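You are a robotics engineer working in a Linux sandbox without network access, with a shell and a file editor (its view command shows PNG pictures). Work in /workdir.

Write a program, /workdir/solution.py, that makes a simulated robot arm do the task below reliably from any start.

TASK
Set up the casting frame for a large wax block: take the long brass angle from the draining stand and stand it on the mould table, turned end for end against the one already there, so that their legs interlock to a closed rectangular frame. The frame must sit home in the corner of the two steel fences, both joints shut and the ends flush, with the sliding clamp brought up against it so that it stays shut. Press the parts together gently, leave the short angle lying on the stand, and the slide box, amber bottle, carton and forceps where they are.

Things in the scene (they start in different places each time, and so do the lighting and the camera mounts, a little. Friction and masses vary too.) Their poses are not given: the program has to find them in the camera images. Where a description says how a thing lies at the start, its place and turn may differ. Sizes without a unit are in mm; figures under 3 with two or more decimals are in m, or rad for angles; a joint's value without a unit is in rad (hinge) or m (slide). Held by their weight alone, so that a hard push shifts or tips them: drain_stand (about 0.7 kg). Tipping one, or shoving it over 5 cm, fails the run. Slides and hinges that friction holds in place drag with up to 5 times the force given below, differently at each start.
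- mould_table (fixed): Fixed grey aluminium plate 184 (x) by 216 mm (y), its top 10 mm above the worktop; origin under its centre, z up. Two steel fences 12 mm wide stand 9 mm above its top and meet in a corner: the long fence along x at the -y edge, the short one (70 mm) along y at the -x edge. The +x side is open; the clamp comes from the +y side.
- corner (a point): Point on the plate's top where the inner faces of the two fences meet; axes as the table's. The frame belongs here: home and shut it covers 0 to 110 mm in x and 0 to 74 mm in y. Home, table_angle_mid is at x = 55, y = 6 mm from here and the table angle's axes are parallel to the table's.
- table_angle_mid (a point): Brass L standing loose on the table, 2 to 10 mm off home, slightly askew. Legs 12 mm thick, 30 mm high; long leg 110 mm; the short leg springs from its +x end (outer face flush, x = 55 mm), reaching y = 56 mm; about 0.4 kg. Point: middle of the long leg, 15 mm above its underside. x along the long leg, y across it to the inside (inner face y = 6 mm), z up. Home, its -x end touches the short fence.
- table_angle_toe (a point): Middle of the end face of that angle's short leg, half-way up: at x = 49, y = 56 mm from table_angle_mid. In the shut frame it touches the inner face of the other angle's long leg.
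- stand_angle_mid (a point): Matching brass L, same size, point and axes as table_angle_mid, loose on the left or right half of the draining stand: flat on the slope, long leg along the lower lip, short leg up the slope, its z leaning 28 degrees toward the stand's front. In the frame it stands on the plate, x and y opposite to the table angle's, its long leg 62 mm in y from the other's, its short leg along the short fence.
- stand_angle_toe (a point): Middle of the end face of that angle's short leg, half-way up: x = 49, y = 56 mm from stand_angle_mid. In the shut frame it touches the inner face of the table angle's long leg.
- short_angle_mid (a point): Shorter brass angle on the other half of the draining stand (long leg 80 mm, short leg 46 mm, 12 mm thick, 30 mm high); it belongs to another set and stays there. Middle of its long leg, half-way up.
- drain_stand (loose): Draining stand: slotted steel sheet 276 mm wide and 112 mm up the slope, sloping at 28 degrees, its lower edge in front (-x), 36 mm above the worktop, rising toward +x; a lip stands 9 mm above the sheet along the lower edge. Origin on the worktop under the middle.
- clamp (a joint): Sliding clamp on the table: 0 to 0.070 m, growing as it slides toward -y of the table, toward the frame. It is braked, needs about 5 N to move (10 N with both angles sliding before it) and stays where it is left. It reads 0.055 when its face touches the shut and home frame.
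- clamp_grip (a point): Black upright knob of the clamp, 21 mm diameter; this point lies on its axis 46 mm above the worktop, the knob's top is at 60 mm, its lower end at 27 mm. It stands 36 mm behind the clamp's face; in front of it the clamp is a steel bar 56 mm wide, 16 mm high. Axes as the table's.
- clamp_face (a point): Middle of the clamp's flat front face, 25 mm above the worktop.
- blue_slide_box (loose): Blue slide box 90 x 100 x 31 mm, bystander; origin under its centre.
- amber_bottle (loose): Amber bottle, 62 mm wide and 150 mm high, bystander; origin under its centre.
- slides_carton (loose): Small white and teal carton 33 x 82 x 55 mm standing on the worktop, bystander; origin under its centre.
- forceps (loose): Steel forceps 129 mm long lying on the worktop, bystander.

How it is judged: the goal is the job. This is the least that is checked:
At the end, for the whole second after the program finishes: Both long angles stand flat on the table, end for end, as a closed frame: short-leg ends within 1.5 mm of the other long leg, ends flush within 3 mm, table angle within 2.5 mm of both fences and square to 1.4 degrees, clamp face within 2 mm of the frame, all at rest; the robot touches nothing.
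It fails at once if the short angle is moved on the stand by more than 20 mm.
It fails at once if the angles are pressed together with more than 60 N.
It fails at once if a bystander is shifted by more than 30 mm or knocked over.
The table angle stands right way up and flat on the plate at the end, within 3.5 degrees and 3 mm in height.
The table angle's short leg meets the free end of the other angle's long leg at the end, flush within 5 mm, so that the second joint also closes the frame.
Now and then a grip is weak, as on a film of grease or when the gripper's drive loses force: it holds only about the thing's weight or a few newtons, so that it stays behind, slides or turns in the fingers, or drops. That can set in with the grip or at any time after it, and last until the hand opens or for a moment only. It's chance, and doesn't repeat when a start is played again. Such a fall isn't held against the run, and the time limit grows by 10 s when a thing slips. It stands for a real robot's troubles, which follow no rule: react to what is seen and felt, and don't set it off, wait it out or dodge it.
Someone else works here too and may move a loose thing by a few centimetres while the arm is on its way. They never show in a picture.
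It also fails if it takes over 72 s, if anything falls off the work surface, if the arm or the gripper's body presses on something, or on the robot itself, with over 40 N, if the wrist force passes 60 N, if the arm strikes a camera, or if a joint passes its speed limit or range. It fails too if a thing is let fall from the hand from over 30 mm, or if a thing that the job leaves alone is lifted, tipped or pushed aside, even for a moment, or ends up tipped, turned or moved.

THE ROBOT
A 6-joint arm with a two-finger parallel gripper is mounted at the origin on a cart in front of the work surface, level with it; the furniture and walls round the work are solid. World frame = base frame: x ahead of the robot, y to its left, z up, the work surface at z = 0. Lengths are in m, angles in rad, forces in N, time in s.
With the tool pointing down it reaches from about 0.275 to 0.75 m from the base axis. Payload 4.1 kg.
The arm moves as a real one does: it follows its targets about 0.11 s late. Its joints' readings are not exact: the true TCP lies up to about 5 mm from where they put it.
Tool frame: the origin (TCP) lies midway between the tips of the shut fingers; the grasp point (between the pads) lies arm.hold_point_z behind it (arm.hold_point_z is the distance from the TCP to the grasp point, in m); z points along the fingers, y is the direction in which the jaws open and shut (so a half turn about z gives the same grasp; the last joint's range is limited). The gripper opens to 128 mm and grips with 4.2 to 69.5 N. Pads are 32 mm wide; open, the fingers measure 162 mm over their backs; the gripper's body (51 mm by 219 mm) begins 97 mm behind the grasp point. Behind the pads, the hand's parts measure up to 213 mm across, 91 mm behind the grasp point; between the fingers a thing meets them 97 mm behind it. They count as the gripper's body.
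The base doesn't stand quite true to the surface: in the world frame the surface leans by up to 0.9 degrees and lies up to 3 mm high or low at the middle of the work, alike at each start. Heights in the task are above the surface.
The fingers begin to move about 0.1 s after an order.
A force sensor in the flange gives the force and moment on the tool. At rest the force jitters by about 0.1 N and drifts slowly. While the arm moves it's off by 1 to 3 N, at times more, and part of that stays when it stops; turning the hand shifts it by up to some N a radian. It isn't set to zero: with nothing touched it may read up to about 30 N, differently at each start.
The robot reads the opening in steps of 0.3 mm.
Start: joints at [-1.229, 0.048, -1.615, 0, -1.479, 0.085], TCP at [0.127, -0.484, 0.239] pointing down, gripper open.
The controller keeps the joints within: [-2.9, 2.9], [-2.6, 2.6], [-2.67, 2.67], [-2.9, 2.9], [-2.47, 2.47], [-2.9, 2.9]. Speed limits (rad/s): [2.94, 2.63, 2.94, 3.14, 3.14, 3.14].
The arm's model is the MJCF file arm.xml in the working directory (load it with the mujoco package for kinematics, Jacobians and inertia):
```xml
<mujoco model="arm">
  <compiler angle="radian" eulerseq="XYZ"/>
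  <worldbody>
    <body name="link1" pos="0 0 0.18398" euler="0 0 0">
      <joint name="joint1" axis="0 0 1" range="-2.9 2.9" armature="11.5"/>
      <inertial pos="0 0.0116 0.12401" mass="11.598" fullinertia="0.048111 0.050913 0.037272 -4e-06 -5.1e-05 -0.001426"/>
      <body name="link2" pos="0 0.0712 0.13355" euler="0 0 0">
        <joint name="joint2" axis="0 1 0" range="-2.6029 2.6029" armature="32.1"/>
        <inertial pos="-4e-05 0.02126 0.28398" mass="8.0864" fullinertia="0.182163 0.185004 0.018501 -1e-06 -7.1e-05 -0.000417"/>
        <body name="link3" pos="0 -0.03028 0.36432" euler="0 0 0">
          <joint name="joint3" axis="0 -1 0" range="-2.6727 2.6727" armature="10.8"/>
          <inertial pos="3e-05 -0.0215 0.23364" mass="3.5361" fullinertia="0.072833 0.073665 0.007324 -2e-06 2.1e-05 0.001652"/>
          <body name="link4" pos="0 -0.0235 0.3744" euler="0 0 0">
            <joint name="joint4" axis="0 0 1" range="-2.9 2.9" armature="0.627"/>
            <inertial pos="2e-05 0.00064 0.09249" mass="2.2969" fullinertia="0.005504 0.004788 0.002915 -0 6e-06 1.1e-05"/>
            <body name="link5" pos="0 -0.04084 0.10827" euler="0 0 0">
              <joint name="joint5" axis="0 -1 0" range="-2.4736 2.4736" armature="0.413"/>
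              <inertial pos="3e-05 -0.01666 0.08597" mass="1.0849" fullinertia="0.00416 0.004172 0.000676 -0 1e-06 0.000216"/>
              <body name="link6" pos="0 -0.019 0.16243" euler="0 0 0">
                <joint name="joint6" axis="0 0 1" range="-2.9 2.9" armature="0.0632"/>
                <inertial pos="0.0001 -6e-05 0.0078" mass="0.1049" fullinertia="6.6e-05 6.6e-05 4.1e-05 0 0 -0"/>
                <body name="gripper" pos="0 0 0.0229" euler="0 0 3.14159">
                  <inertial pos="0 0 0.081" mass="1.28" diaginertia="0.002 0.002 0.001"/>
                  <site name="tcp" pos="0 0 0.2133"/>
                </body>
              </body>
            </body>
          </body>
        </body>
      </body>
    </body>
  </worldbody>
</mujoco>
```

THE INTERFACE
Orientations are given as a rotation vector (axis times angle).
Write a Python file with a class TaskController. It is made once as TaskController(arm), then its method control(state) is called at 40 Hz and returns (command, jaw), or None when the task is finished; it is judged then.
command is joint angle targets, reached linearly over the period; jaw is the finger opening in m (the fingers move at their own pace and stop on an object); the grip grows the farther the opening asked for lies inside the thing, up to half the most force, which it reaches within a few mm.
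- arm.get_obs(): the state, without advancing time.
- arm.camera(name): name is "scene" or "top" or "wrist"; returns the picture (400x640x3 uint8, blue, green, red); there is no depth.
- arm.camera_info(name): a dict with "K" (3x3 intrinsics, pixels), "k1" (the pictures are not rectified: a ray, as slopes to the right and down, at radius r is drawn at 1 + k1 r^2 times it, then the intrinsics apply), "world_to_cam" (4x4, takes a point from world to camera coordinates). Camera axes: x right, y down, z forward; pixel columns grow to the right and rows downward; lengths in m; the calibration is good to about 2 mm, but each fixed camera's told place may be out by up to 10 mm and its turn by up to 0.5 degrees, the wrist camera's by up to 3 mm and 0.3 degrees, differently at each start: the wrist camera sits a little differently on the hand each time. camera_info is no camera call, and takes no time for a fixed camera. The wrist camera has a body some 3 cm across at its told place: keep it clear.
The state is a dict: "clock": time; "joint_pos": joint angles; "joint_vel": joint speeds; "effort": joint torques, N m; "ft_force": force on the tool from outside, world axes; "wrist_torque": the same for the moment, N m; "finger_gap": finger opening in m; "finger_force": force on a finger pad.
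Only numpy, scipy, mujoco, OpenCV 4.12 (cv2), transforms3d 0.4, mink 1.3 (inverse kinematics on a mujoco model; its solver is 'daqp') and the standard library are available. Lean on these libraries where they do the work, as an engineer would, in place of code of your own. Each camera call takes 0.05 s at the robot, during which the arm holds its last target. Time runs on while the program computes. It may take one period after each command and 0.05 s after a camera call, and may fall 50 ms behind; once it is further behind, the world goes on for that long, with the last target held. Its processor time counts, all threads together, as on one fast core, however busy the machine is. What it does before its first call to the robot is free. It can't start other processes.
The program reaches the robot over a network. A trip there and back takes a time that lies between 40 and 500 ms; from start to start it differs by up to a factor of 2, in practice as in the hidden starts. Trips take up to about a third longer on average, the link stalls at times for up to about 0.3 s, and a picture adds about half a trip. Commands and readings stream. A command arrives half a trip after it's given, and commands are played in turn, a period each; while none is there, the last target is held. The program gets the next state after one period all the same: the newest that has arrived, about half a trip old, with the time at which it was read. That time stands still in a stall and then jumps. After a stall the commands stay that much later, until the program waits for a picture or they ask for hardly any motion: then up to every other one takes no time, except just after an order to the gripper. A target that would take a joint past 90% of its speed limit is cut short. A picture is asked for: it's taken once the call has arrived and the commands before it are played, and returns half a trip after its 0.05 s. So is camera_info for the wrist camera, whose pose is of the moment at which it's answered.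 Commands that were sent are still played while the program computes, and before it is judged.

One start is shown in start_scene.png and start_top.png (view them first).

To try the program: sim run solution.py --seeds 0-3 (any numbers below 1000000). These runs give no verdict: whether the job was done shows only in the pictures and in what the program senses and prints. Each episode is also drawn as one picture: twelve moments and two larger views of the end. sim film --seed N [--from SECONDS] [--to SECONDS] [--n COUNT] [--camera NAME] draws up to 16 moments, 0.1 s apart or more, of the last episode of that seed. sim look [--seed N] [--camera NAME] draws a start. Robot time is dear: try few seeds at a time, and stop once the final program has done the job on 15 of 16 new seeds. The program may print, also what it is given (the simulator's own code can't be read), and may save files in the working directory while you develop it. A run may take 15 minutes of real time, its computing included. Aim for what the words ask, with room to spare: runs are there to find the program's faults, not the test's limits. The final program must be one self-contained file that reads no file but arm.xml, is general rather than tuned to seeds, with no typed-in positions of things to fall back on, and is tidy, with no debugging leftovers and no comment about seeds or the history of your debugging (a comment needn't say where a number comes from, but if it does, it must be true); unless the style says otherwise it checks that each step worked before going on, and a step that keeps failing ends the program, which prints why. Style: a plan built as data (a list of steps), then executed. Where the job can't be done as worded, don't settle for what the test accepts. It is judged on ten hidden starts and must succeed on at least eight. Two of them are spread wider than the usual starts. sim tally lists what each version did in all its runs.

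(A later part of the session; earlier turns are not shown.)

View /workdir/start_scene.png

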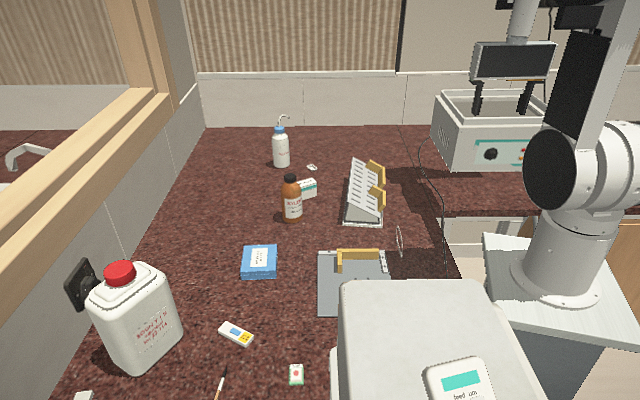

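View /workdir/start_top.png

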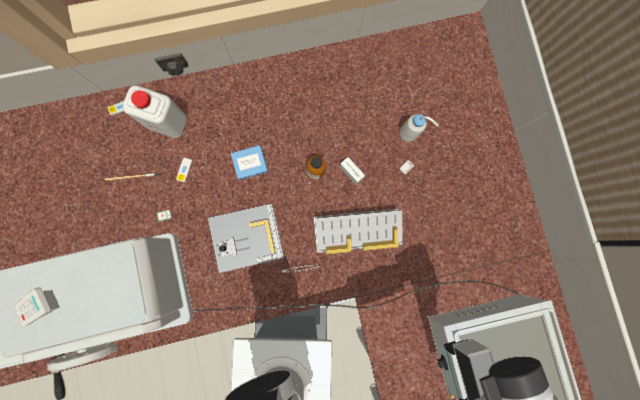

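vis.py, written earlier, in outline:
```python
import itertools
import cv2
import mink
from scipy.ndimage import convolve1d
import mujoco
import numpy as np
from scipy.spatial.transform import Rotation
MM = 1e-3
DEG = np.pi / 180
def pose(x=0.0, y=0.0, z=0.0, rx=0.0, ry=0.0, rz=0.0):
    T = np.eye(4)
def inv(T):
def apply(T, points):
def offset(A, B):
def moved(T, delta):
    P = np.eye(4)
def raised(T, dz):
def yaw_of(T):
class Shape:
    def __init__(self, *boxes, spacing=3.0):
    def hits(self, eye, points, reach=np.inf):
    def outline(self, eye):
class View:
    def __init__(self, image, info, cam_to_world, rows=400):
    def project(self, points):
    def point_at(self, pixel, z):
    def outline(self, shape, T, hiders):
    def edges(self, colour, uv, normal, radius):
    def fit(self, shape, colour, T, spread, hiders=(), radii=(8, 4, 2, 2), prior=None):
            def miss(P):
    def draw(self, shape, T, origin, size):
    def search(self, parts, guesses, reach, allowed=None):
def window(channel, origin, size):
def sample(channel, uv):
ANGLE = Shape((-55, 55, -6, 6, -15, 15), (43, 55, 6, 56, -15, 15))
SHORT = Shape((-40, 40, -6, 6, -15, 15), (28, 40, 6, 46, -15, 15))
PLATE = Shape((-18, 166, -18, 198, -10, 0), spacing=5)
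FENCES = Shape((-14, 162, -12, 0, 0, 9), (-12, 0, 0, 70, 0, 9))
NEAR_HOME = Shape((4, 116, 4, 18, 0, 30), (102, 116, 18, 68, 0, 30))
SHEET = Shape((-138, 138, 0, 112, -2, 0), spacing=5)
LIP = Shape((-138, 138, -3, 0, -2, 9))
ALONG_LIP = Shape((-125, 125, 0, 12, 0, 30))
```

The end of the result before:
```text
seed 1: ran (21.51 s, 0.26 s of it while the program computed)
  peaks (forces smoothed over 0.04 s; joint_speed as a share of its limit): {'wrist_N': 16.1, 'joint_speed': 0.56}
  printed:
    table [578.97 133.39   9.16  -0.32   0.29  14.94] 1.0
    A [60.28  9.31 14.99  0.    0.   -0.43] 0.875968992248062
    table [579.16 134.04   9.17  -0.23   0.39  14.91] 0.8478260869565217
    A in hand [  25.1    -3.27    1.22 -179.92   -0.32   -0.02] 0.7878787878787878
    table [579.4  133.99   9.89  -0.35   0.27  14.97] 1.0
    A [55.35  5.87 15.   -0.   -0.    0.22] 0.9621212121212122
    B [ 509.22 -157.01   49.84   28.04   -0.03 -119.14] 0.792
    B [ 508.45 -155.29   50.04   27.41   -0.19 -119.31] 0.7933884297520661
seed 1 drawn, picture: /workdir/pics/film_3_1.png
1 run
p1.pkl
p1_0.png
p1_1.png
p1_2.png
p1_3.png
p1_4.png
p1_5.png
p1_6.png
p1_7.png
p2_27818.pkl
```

```bash
cd /workdir; cat > t5.py <<'E'
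exec(open('kin.py').read())
from vis import *
rec,log,T,B=pickle.load(open('d/p2_27818.pkl','rb'))
np.set_printoptions(precision=2)
f0=None
for i,(tag,st,q,j) in enumerate(log):
    if tag in('','open'): continue
    if f0 is None: f0=st['ft_force']
    if (tag[0]=='j' and i%9==0) or (tag in 'xy' and i%3==0) or(tag=='mv' and i%4==0):
        print(tag,'%.2f'%st['clock'],apply(inv(T),fk(q)[:3,3])*1000,apply(inv(T),fk(st['joint_pos'])[:3,3])*1000,T[:3,:3].T@(st['ft_force']-f0),'%.2f %.1f'%(st['finger_gap']*1e3,st['finger_force']))
cv2.imwrite('m.png',np.vstack([np.hstack([x['im'][:320] for x in rec[i:i+3]]) for i in (0,3)]))
print(rec[0]['mount']*1000,rec[0]['info'])
E
python t5.py
```

View /workdir/m.png

```text
jaw12.5 5.40 [35.28  9.5  13.99] [34.51  9.45 12.96] [-0.08 -0.38  0.44] 36.10 0.0
jaw12.5 5.62 [35.28  9.5  13.99] [35.48  9.5  14.43] [-0.13  0.02  0.31] 25.86 0.0
jaw12.0 5.84 [35.28  9.5  13.99] [35.47  9.46 14.43] [-0.21 -1.16  0.27] 12.54 0.3
jaw12.0 6.07 [35.28  9.5  13.99] [35.49  9.47 14.44] [-0.07 -0.73 -0.18] 12.03 2.8
jaw11.5 6.30 [35.28  9.5  13.99] [35.49  9.47 14.44] [-0.03 -0.75 -0.22] 12.03 3.3
jaw11.5 6.53 [35.28  9.5  13.99] [35.49  9.48 14.44] [-0.12 -0.51 -0.22] 12.03 18.3
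jaw11.0 6.75 [35.28  9.5  13.99] [35.49  9.48 14.44] [-0.05  0.02 -0.08] 12.03 18.3
jaw11.0 6.97 [35.28  9.5  13.99] [35.49  9.47 14.44] [-0.34 -0.44 -0.13] 11.78 34.7
jaw10.0 7.21 [35.28  9.5  13.99] [35.49  9.48 14.43] [-0.12 -0.6  -0.08] 11.78 34.7
jaw10.0 7.42 [35.28  9.5  13.99] [35.49  9.47 14.44] [-0.3  -0.46 -0.26] 11.78 34.7
jaw8.0 7.65 [35.28  9.5  13.99] [35.5   9.47 14.44] [-0.   -0.48 -0.22] 11.78 34.7
jaw8.0 7.88 [35.28  9.5  13.99] [35.49  9.47 14.43] [ 0.07 -0.5  -0.21] 11.78 34.7
jaw11.3 8.10 [35.28  9.5  13.99] [35.49  9.47 14.44] [-0.08 -0.52  0.01] 11.78 34.7
jaw11.3 8.32 [35.28  9.5  13.99] [35.49  9.47 14.43] [ 0.01 -0.18  0.  ] 11.78 25.5
jaw11.3 8.55 [35.28  9.5  13.99] [35.49  9.47 14.44] [ 0.02 -0.16  0.15] 11.78 25.5
jaw11.3 8.78 [35.28  9.5  13.99] [35.49  9.48 14.43] [-0.27 -0.17 -0.1 ] 11.78 25.5
mv 9.03 [35.25  9.46 14.  ] [35.49  9.47 14.44] [-0.01 -0.25 -0.07] 11.78 25.5
mv 9.12 [34.64  8.66 14.28] [35.49  9.48 14.43] [-0.1  -0.31  0.01] 11.78 25.5
mv 9.22 [33.12  6.65 14.99] [35.5   9.46 14.45] [-0.32  0.09 -1.55] 11.78 25.5
mv 9.32 [31.93  5.09 15.54] [35.17  8.81 14.44] [ 0.82  0.97 -2.89] 11.78 25.5
mv 9.42 [31.69  4.77 15.65] [32.83  6.9  14.58] [-0.02  0.37 -5.43] 11.78 25.5
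x 9.52 [31.69  4.77 15.65] [30.8   5.   15.35] [-0.19 -0.15 -4.51] 11.78 25.5
x 9.59 [31.69  4.77 15.65] [30.92  4.6  16.09] [ 0.37  0.41 -3.99] 11.78 25.5
x 9.68 [31.69  4.77 15.65] [31.49  4.61 16.31] [ 0.88  0.26 -4.5 ] 11.78 25.5
x 9.74 [31.69  4.77 15.65] [31.77  4.62 16.24] [ 0.54  0.13 -3.76] 11.78 25.5
x 9.82 [31.69  4.77 15.65] [31.79  4.56 15.94] [ 0.16  0.15 -4.17] 11.78 25.5
x 9.89 [31.69  4.77 15.65] [31.67  4.53 15.64] [-0.04 -0.01 -4.74] 11.78 25.5
x 9.97 [31.59  4.77 15.65] [31.62  4.52 15.54] [-0.4   0.08 -4.93] 11.78 25.5
x 10.04 [31.29  4.77 15.65] [31.63  4.53 15.54] [-0.25 -0.21 -4.85] 11.78 25.5
x 10.12 [30.99  4.77 15.65] [31.63  4.53 15.54] [-0.37  0.02 -5.1 ] 11.78 25.5
x 10.20 [30.69  4.77 15.65] [31.71  4.53 15.51] [ 0.25 -0.17 -4.49] 11.78 25.5
x 10.28 [30.39  4.77 15.65] [31.44  4.52 15.32] [ 0.02 -0.51 -4.96] 11.78 25.5
x 10.34 [30.09  4.77 15.65] [30.94  4.54 15.18] [ 0.4  -0.41 -4.79] 11.78 25.5
x 10.42 [29.79  4.77 15.65] [30.42  4.63 15.21] [ 0.23 -0.01 -4.84] 11.78 25.5
x 10.49 [29.49  4.77 15.65] [30.28  4.67 15.42] [ 1.3  -0.04 -4.83] 11.78 25.5
x 10.57 [29.19  4.77 15.65] [30.27  4.7  15.71] [ 1.78  0.21 -5.17] 11.78 25.5
x 10.64 [28.89  4.77 15.65] [30.26  4.74 15.91] [ 2.88 -0.31 -5.2 ] 11.78 25.5
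x 10.72 [28.59  4.77 15.65] [30.24  4.75 15.99] [ 4.1  -0.28 -5.42] 11.78 25.5
x 10.79 [28.29  4.77 15.65] [30.21  4.75 16.02] [ 6.2  -0.55 -5.54] 11.78 25.6
x 10.87 [27.99  4.77 15.65] [30.19  4.75 16.07] [ 7.11 -0.05 -6.02] 11.78 25.5
x 10.94 [27.69  4.77 15.65] [30.17  4.76 16.15] [ 8.18 -0.05 -5.76] 11.78 25.5
x 11.01 [27.39  4.77 15.65] [30.16  4.77 16.23] [ 8.68 -0.2  -6.34] 11.78 25.5
x 11.10 [27.09  4.77 15.65] [30.15  4.79 16.35] [ 9.84 -0.04 -6.29] 11.78 25.5
x 11.17 [26.79  4.77 15.65] [30.13  4.79 16.44] [10.79 -0.46 -6.62] 11.78 25.5
x 11.24 [26.69  4.77 15.65] [30.12  4.8  16.53] [11.18 -0.01 -6.99] 11.78 25.5
x 11.32 [26.69  4.77 15.65] [30.1   4.81 16.63] [12.32 -0.39 -7.03] 11.78 25.5
x 11.39 [26.69  4.77 15.65] [30.08  4.81 16.71] [12.97 -0.36 -7.08] 11.78 25.5
x 11.47 [26.69  4.77 15.65] [30.08  4.82 16.81] [12.74 -0.49 -6.89] 11.78 25.5
x 11.54 [26.69  4.77 15.65] [30.09  4.82 16.81] [12.29 -0.25 -6.59] 11.78 25.5
x 11.61 [26.69  4.77 15.65] [30.08  4.83 16.81] [12.19 -0.36 -6.54] 11.78 25.5
x 11.69 [26.69  4.77 15.65] [30.09  4.82 16.82] [12.33 -0.42 -6.64] 11.78 25.5
x 11.77 [26.69  4.77 15.65] [30.09  4.82 16.81] [12.46 -0.53 -6.53] 11.78 25.5
x 11.84 [26.69  4.77 15.65] [30.09  4.82 16.82] [12.25 -0.7  -6.45] 11.78 25.5
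x 11.92 [26.69  4.77 15.65] [30.09  4.82 16.81] [12.08 -0.29 -6.61] 11.78 25.5
x 11.99 [26.69  4.77 15.65] [30.09  4.82 16.82] [12.57 -0.83 -6.37] 11.78 25.5
y 12.07 [26.69  4.77 15.65] [30.08  4.82 16.81] [12.34 -0.87 -6.61] 11.78 25.5
y 12.13 [26.69  4.77 15.65] [30.09  4.82 16.82] [12.14 -0.52 -6.66] 11.78 25.5
y 12.22 [26.69  4.77 15.65] [30.08  4.82 16.81] [12.57 -0.49 -6.62] 11.78 25.5
y 12.29 [26.69  4.77 15.65] [30.09  4.82 16.81] [12.55 -0.46 -6.4 ] 11.78 25.5
y 12.37 [26.69  4.77 15.65] [30.09  4.82 16.82] [12.35 -0.4  -6.7 ] 11.78 25.5
y 12.45 [26.69  4.77 15.65] [30.09  4.82 16.81] [12.44 -0.67 -6.41] 11.78 25.5
y 12.53 [26.69  4.69 15.65] [30.08  4.82 16.81] [12.37 -0.64 -6.58] 11.78 25.5
y 12.59 [26.69  4.47 15.65] [30.08  4.82 16.81] [12.56 -0.16 -6.51] 11.78 25.5
y 12.67 [26.69  4.24 15.65] [30.09  4.82 16.82] [12.32 -0.45 -6.58] 11.78 25.5
y 12.75 [26.69  4.02 15.65] [30.08  4.82 16.81] [12.22 -0.54 -6.64] 11.78 25.5
y 12.82 [26.69  3.79 15.65] [30.08  4.82 16.81] [12.52 -0.47 -6.49] 11.78 25.5
y 12.89 [26.69  3.57 15.65] [30.08  4.82 16.81] [12.43 -0.32 -6.72] 11.78 25.5
y 12.97 [26.69  3.34 15.65] [30.09  4.82 16.81] [12.38  0.28 -6.49] 11.78 25.5
y 13.05 [26.69  3.12 15.65] [30.1   4.75 16.83] [11.93  1.45 -4.93] 11.78 25.5
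y 13.12 [26.69  2.89 15.65] [30.1   4.63 16.83] [12.3   1.67 -4.7 ] 11.78 25.5
y 13.19 [26.69  2.67 15.65] [30.09  4.44 16.82] [11.89  1.61 -4.83] 11.78 25.5
y 13.27 [26.69  2.44 15.65] [30.09  4.21 16.82] [12.58  2.06 -4.73] 11.78 25.5
y 13.34 [26.69  2.22 15.65] [30.09  3.99 16.83] [12.72  1.96 -4.51] 11.78 25.5
y 13.43 [26.69  1.99 15.65] [30.09  3.74 16.83] [12.83  1.68 -4.71] 11.78 25.5
y 13.49 [26.69  1.77 15.65] [30.09  3.54 16.83] [12.76  2.06 -4.36] 11.78 25.5
y 13.57 [26.69  1.54 15.65] [30.09  3.33 16.83] [12.82  2.62 -4.18] 11.78 25.4
y 13.64 [26.69  1.32 15.65] [30.09  3.28 16.83] [12.78  5.25 -4.05] 11.78 25.4
y 13.72 [26.69  1.09 15.65] [30.09  3.27 16.82] [12.2   5.88 -3.69] 11.78 25.4
y 13.80 [26.69  0.87 15.65] [30.09  3.26 16.81] [13.    7.   -2.94] 11.78 25.4
y 13.87 [26.69  0.64 15.65] [30.1   3.24 16.8 ] [13.12  8.06 -2.49] 11.78 25.4
y 13.94 [26.69  0.42 15.65] [30.1   3.23 16.79] [12.74  8.78 -2.35] 11.78 25.3
y 14.02 [26.69  0.34 15.65] [30.09  3.22 16.79] [12.54  9.59 -2.29] 11.78 25.3
y 14.08 [26.69  0.34 15.65] [30.09  3.2  16.78] [12.53 10.59 -1.7 ] 11.78 25.3
y 14.17 [26.69  0.34 15.65] [30.1   3.2  16.78] [12.45 10.84 -1.67] 11.78 25.3
y 14.24 [26.69  0.34 15.65] [30.1   3.19 16.78] [12.35 11.28 -1.72] 11.78 25.3
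y 14.32 [26.69  0.34 15.65] [30.09  3.19 16.78] [12.07 10.92 -1.83] 11.78 25.3
y 14.39 [26.69  0.34 15.65] [30.09  3.19 16.77] [12.46 11.02 -1.87] 11.78 25.3
y 14.47 [26.69  0.34 15.65] [30.1   3.19 16.78] [12.21 11.14 -1.87] 11.78 25.3
y 14.54 [26.69  0.34 15.65] [30.1   3.19 16.78] [12.39 11.11 -1.54] 11.78 25.3
y 14.62 [26.69  0.34 15.65] [30.1   3.19 16.78] [12.21 11.1  -1.84] 11.78 25.3
y 14.69 [26.69  0.34 15.65] [30.09  3.2  16.78] [12.25 10.83 -1.97] 11.78 25.3
y 14.77 [26.69  0.34 15.65] [30.09  3.19 16.78] [12.45 11.08 -1.64] 11.78 25.3
[[   0.69 -962.36 -271.79   85.29]
 [1000.      0.54    0.62   13.04]
 [  -0.44 -271.79  962.36 -193.09]
 [   0.      0.      0.   1000.  ]] {'K': array([[278.18,   0.  , 326.37],
       [  0.  , 278.18, 196.16],
       [  0.  ,   0.  ,   1.  ]]), 'k1': -0.011560371417292513, 'world_to_cam': array([[-0.97, -0.25,  0.  , -0.01],
       [-0.24,  0.93,  0.27,  0.45],
       [-0.07,  0.26, -0.96,  0.57],
       [ 0.  ,  0.  ,  0.  ,  1.  ]])}
```

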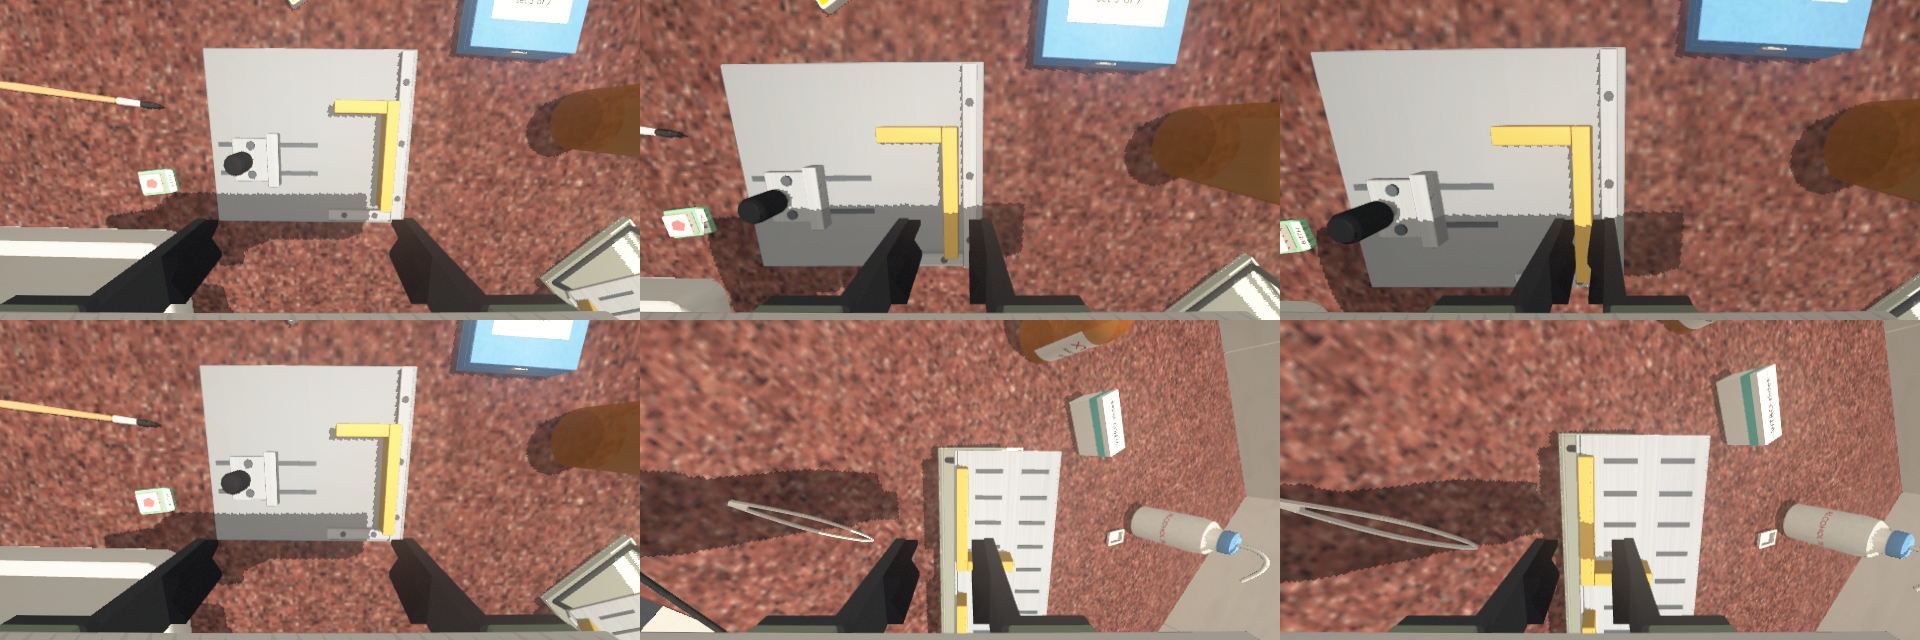

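```bash
cd /workdir; cat > t6.py <<'E'
exec(open('t1.py').read().split('PLATE=')[0])
def sp(xy,z,tilt,turn): return np.r_[xy*MM,xy*MM,z*MM,tilt*DEG,tilt*DEG,turn*DEG]
rec,log,T,B=pickle.load(open('d/p2_27818.pkl','rb'))
M=rec[0]['mount']; info=rec[0]['info']
def fingers(g,w=16):
    h=g/2
    return Shape((-w,w,h,h+9,-54,0),(-w,w,-h-9,-h,-54,0),(-w,w,h+9,h+15,-70,0),(-w,w,-h-15,-h-9,-70,0),spacing=1.5)
ims=[]
for im,g in [(r[2]['im'],128),(r[3]['im'],128),(r[4]['im'],128),(r[5]['im'],128),(r[7]['im'],0.3),(rec[0]['im'],128),(rec[3]['im'],128),(rec[1]['im'],36),(rec[4]['im'],40),(rec[5]['im'],40)]:
    v=View(im,info,M,rows=292); F=fingers(g)
    P,q=v.fit(F,'black',np.eye(4),sp(3,3,.05,.3),radii=(6,3,2,2)); print(g,show(P),q)
    v.image=np.uint8(np.clip(im*2.,0,255)); ims.append(draw(v,[(F,P)],6)[205*6:300*6,130*6:490*6])
cv2.imwrite('m.png',np.vstack([ims[i] for i in (1,6,8)]))
E
python t6.py
```

View /workdir/m.png

```text
128 [-0.45 -0.23 -1.5   0.   -0.   -0.13] 0.6451612903225806
128 [-0.57 -0.23 -1.76  0.   -0.   -0.08] 0.6325581395348837
128 [-0.5  -0.19 -1.68  0.   -0.   -0.09] 0.6221198156682027
128 [-0.51 -0.25 -1.72  0.   -0.   -0.12] 0.6405529953917051
0.3 [ 3.76  0.64 -0.18 -0.   -0.    0.01] 0.3515625
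128 [-0.19 -2.95 -1.47  0.   -0.   -0.02] 0.6232558139534884
128 [-0.53 -2.97 -2.13 -0.   -0.    0.05] 0.596244131455399
36 [ 0.84 -2.59 -1.6   0.   -0.   -0.03] 0.3824884792626728
40 [ 0.63 -2.69 -1.16  0.   -0.   -0.04] 0.5159817351598174
40 [ 0.57 -2.79 -1.03  0.   -0.   -0.03] 0.5565610859728507
```

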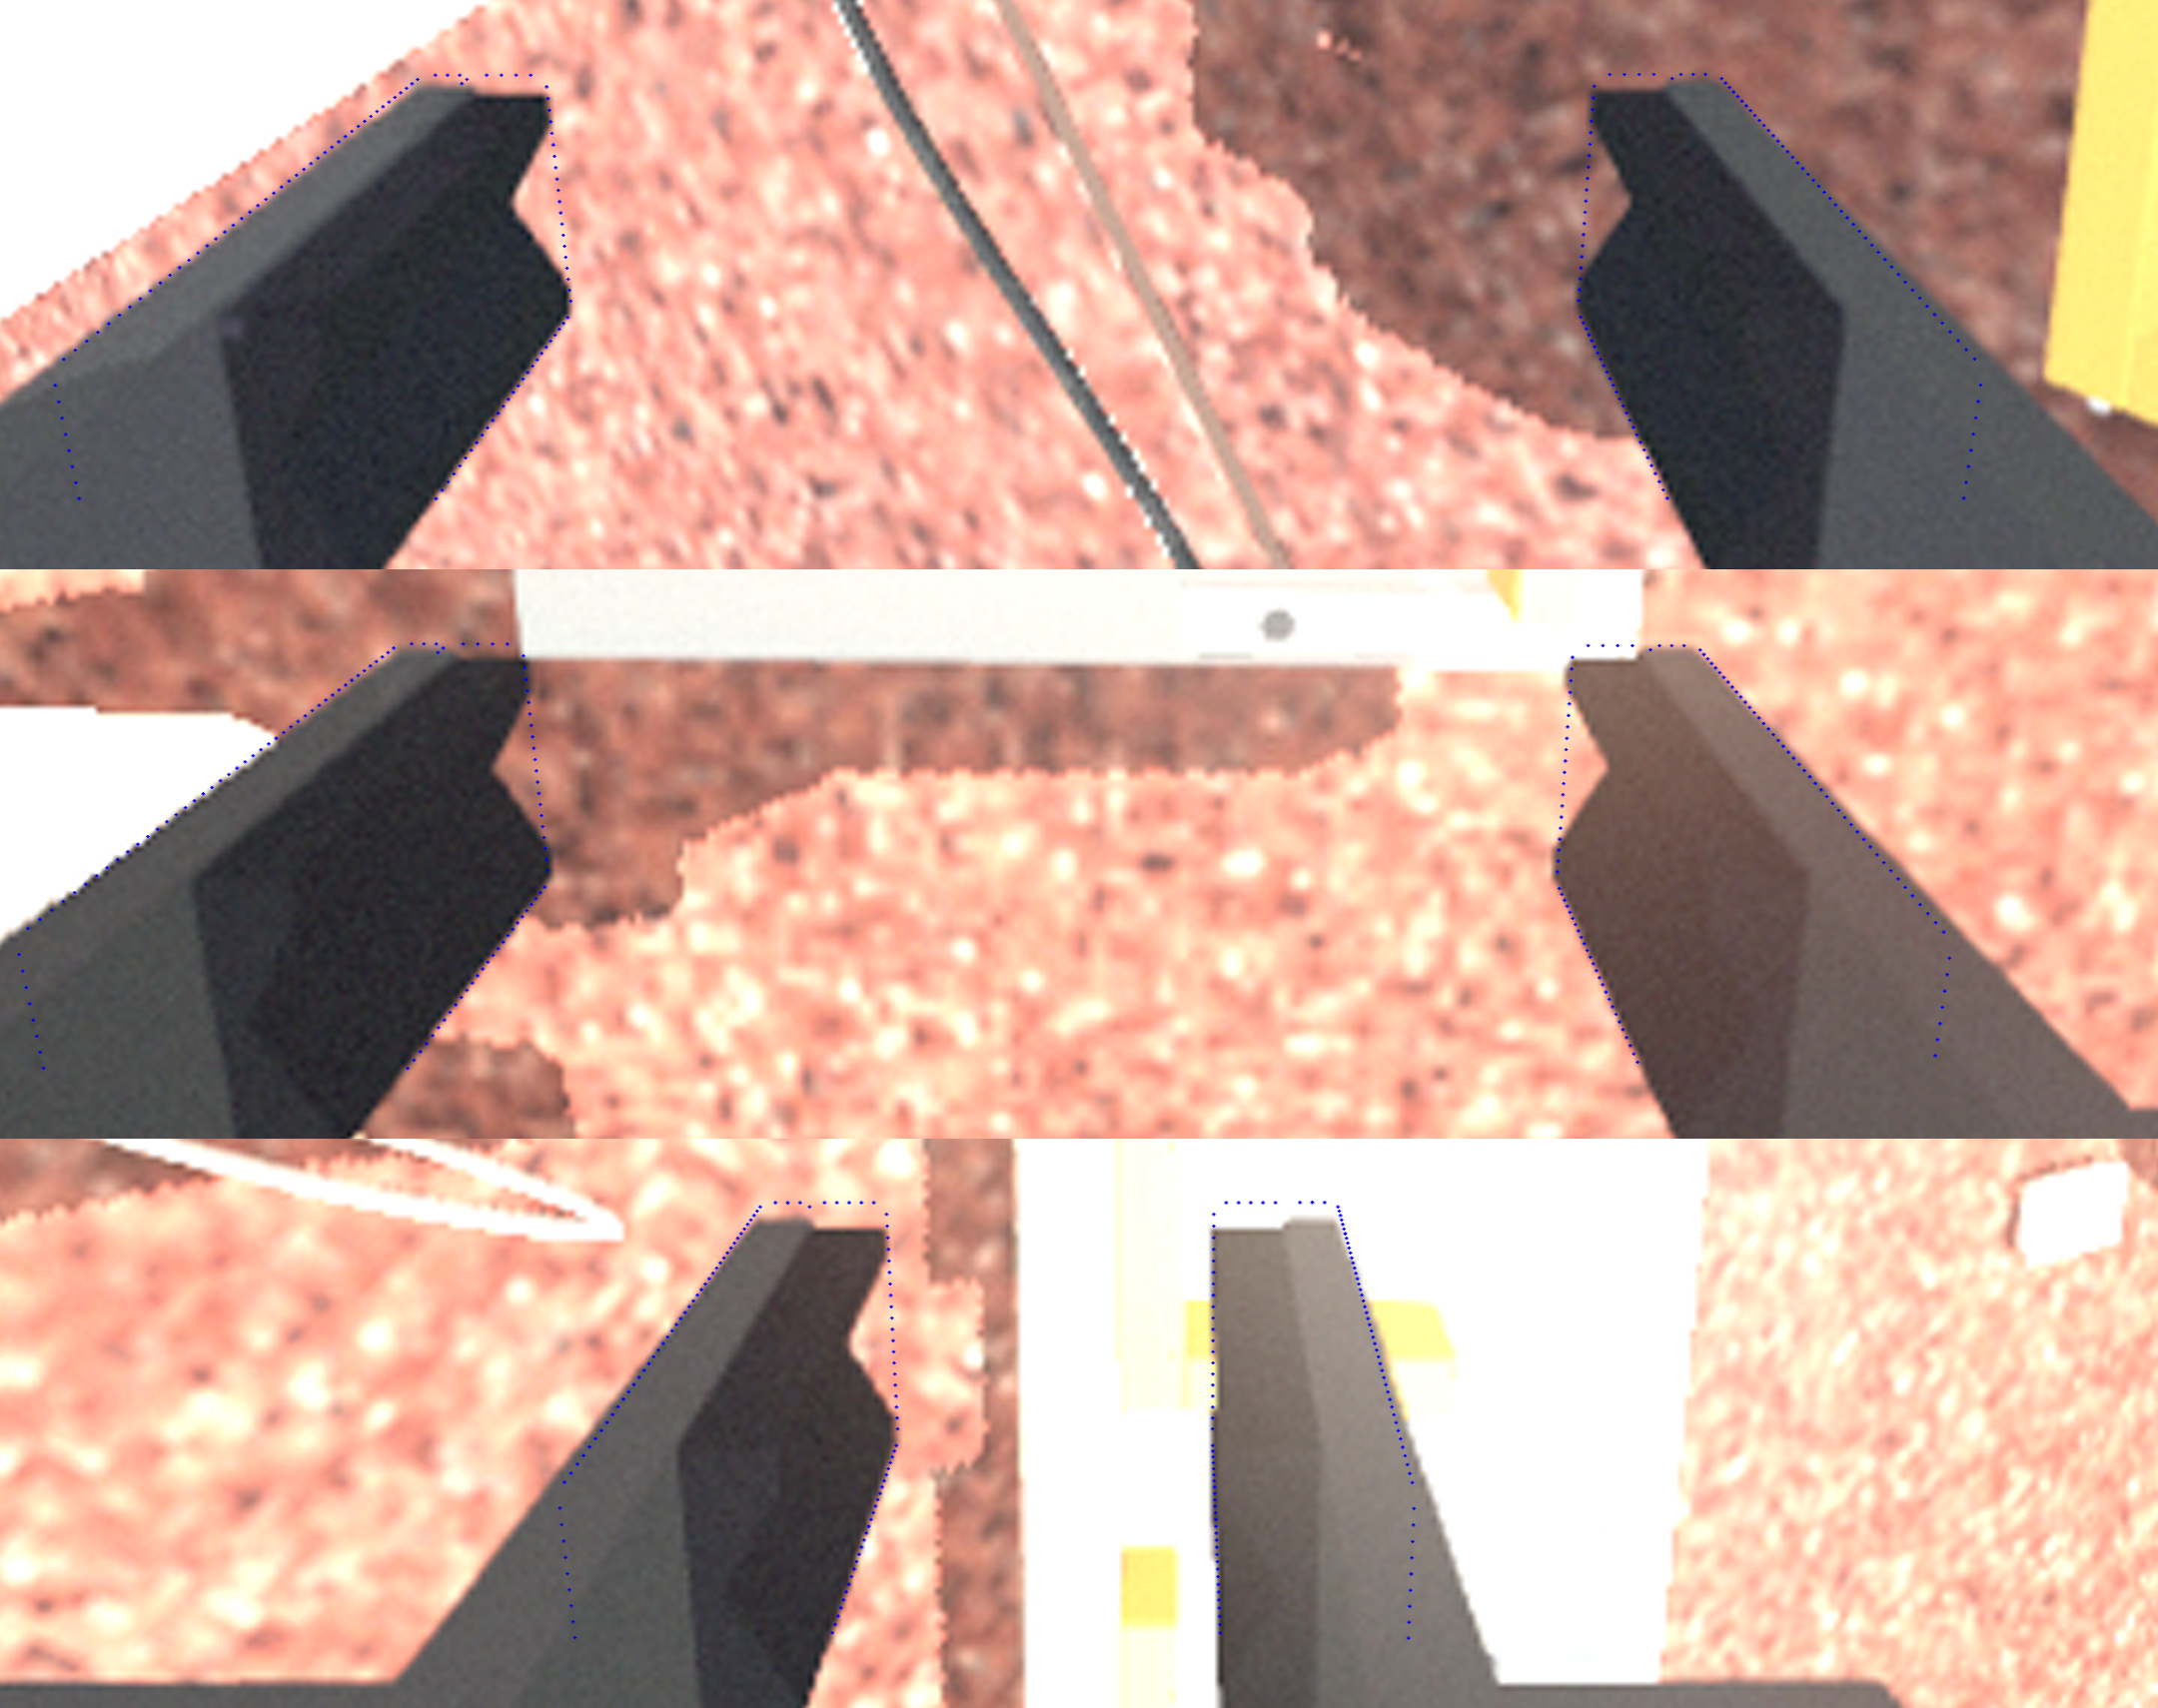

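```bash
cd /workdir; cat > t7.py <<'E'
exec(open('t6.py').read().split('def fingers')[0])
def fingers(g,w,w2,t):
    h=g/2
    return Shape((-w,w,h,h+9,-54,0),(-w,w,-h-9,-h,-54,0),(-w2,w2,h+9,h+t,-70,0),(-w2,w2,-h-t,-h-9,-70,0),spacing=1.5)
D=[(View(im,info,M,rows=292),g) for im,g in [(r[2]['im'],128),(r[3]['im'],128),(r[4]['im'],128),(r[5]['im'],128),(r[7]['im'],0.3),(rec[0]['im'],128),(rec[3]['im'],128),(rec[1]['im'],36),(rec[4]['im'],40),(rec[5]['im'],40)]]
res=[]
for w in (13.5,14,14.5,15):
  for dw in (.5,1):
    for t in (14.5,15,15.5):
      s=0
      Fs={g:fingers(g,w,w+dw,t) for g in (128,.3,36,40)}
      for v,g in D:
        P,q=v.fit(Fs[g],'black',np.eye(4),sp(3,3,.05,.3),radii=(6,3,2,2)); s+=np.mean(np.exp(-(v.last[3]/.3)**2)*v.last[2])
      res.append((s,w,w+dw,t))
res.sort(reverse=True); print(res[:5])
for v,g in D:
    P,q=v.fit(fingers(g,*res[0][1:]),'black',np.eye(4),sp(3,3,.05,.3),radii=(6,3,2,2)); print(g,show(P),q)
ims=[]
for x in rec[4:6]:
    v=View(x['im'],info,x['cam'],rows=292); Ttool=x['cam']@inv(M)
    P,q=v.fit(ANGLE,'brass',B,sp(10,4,1,3),[(LIP,B@pose(0,-.006,-.015)),(fingers(40,16,16,17),Ttool@pose(0,-.003,0))]); print(show(P),q)
    ims.append(draw(v,[(ANGLE,P)],7)[110*7:290*7,270*7:400*7])
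cv2.imwrite('m.png',np.hstack(ims))
E
python t7.py
```

View /workdir/m.png

```text
[(np.float64(3.3748427086841484), 15, 16, 15.5), (np.float64(2.6587459720491733), 15, 16, 15), (np.float64(2.423571835910678), 15, 15.5, 15.5), (np.float64(2.2652760998937063), 14.5, 15.5, 15.5), (np.float64(1.995359627293156), 15, 15.5, 15)]
128 [-1.37 -0.21 -2.44  0.   -0.   -0.13] 0.645933014354067
128 [-1.41 -0.22 -1.93  0.   -0.   -0.07] 0.6285714285714286
128 [-1.39 -0.17 -1.98  0.   -0.   -0.05] 0.6190476190476191
128 [-1.43 -0.19 -2.03  0.   -0.   -0.08] 0.6523809523809524
0.3 [-1.99 -1.28 -0.99 -0.   -0.   -0.02] 0.371900826446281
128 [-1.02 -2.98 -1.81 -0.   -0.   -0.05] 0.638095238095238
128 [-0.8  -2.55 -2.53 -0.   -0.   -0.03] 0.5571428571428572
36 [-0.62 -2.78 -2.7   0.   -0.   -0.03] 0.5714285714285714
40 [-0.36 -2.67 -3.61  0.   -0.   -0.03] 0.6018957345971564
40 [-0.71 -2.9  -2.77 -0.   -0.   -0.01] 0.6320754716981132
[ 509.29 -157.34   49.21   27.64   -0.27 -119.3 ] 0.9607843137254902
[ 508.45 -155.26   50.04   27.24   -0.3  -119.37] 0.9405940594059405
```

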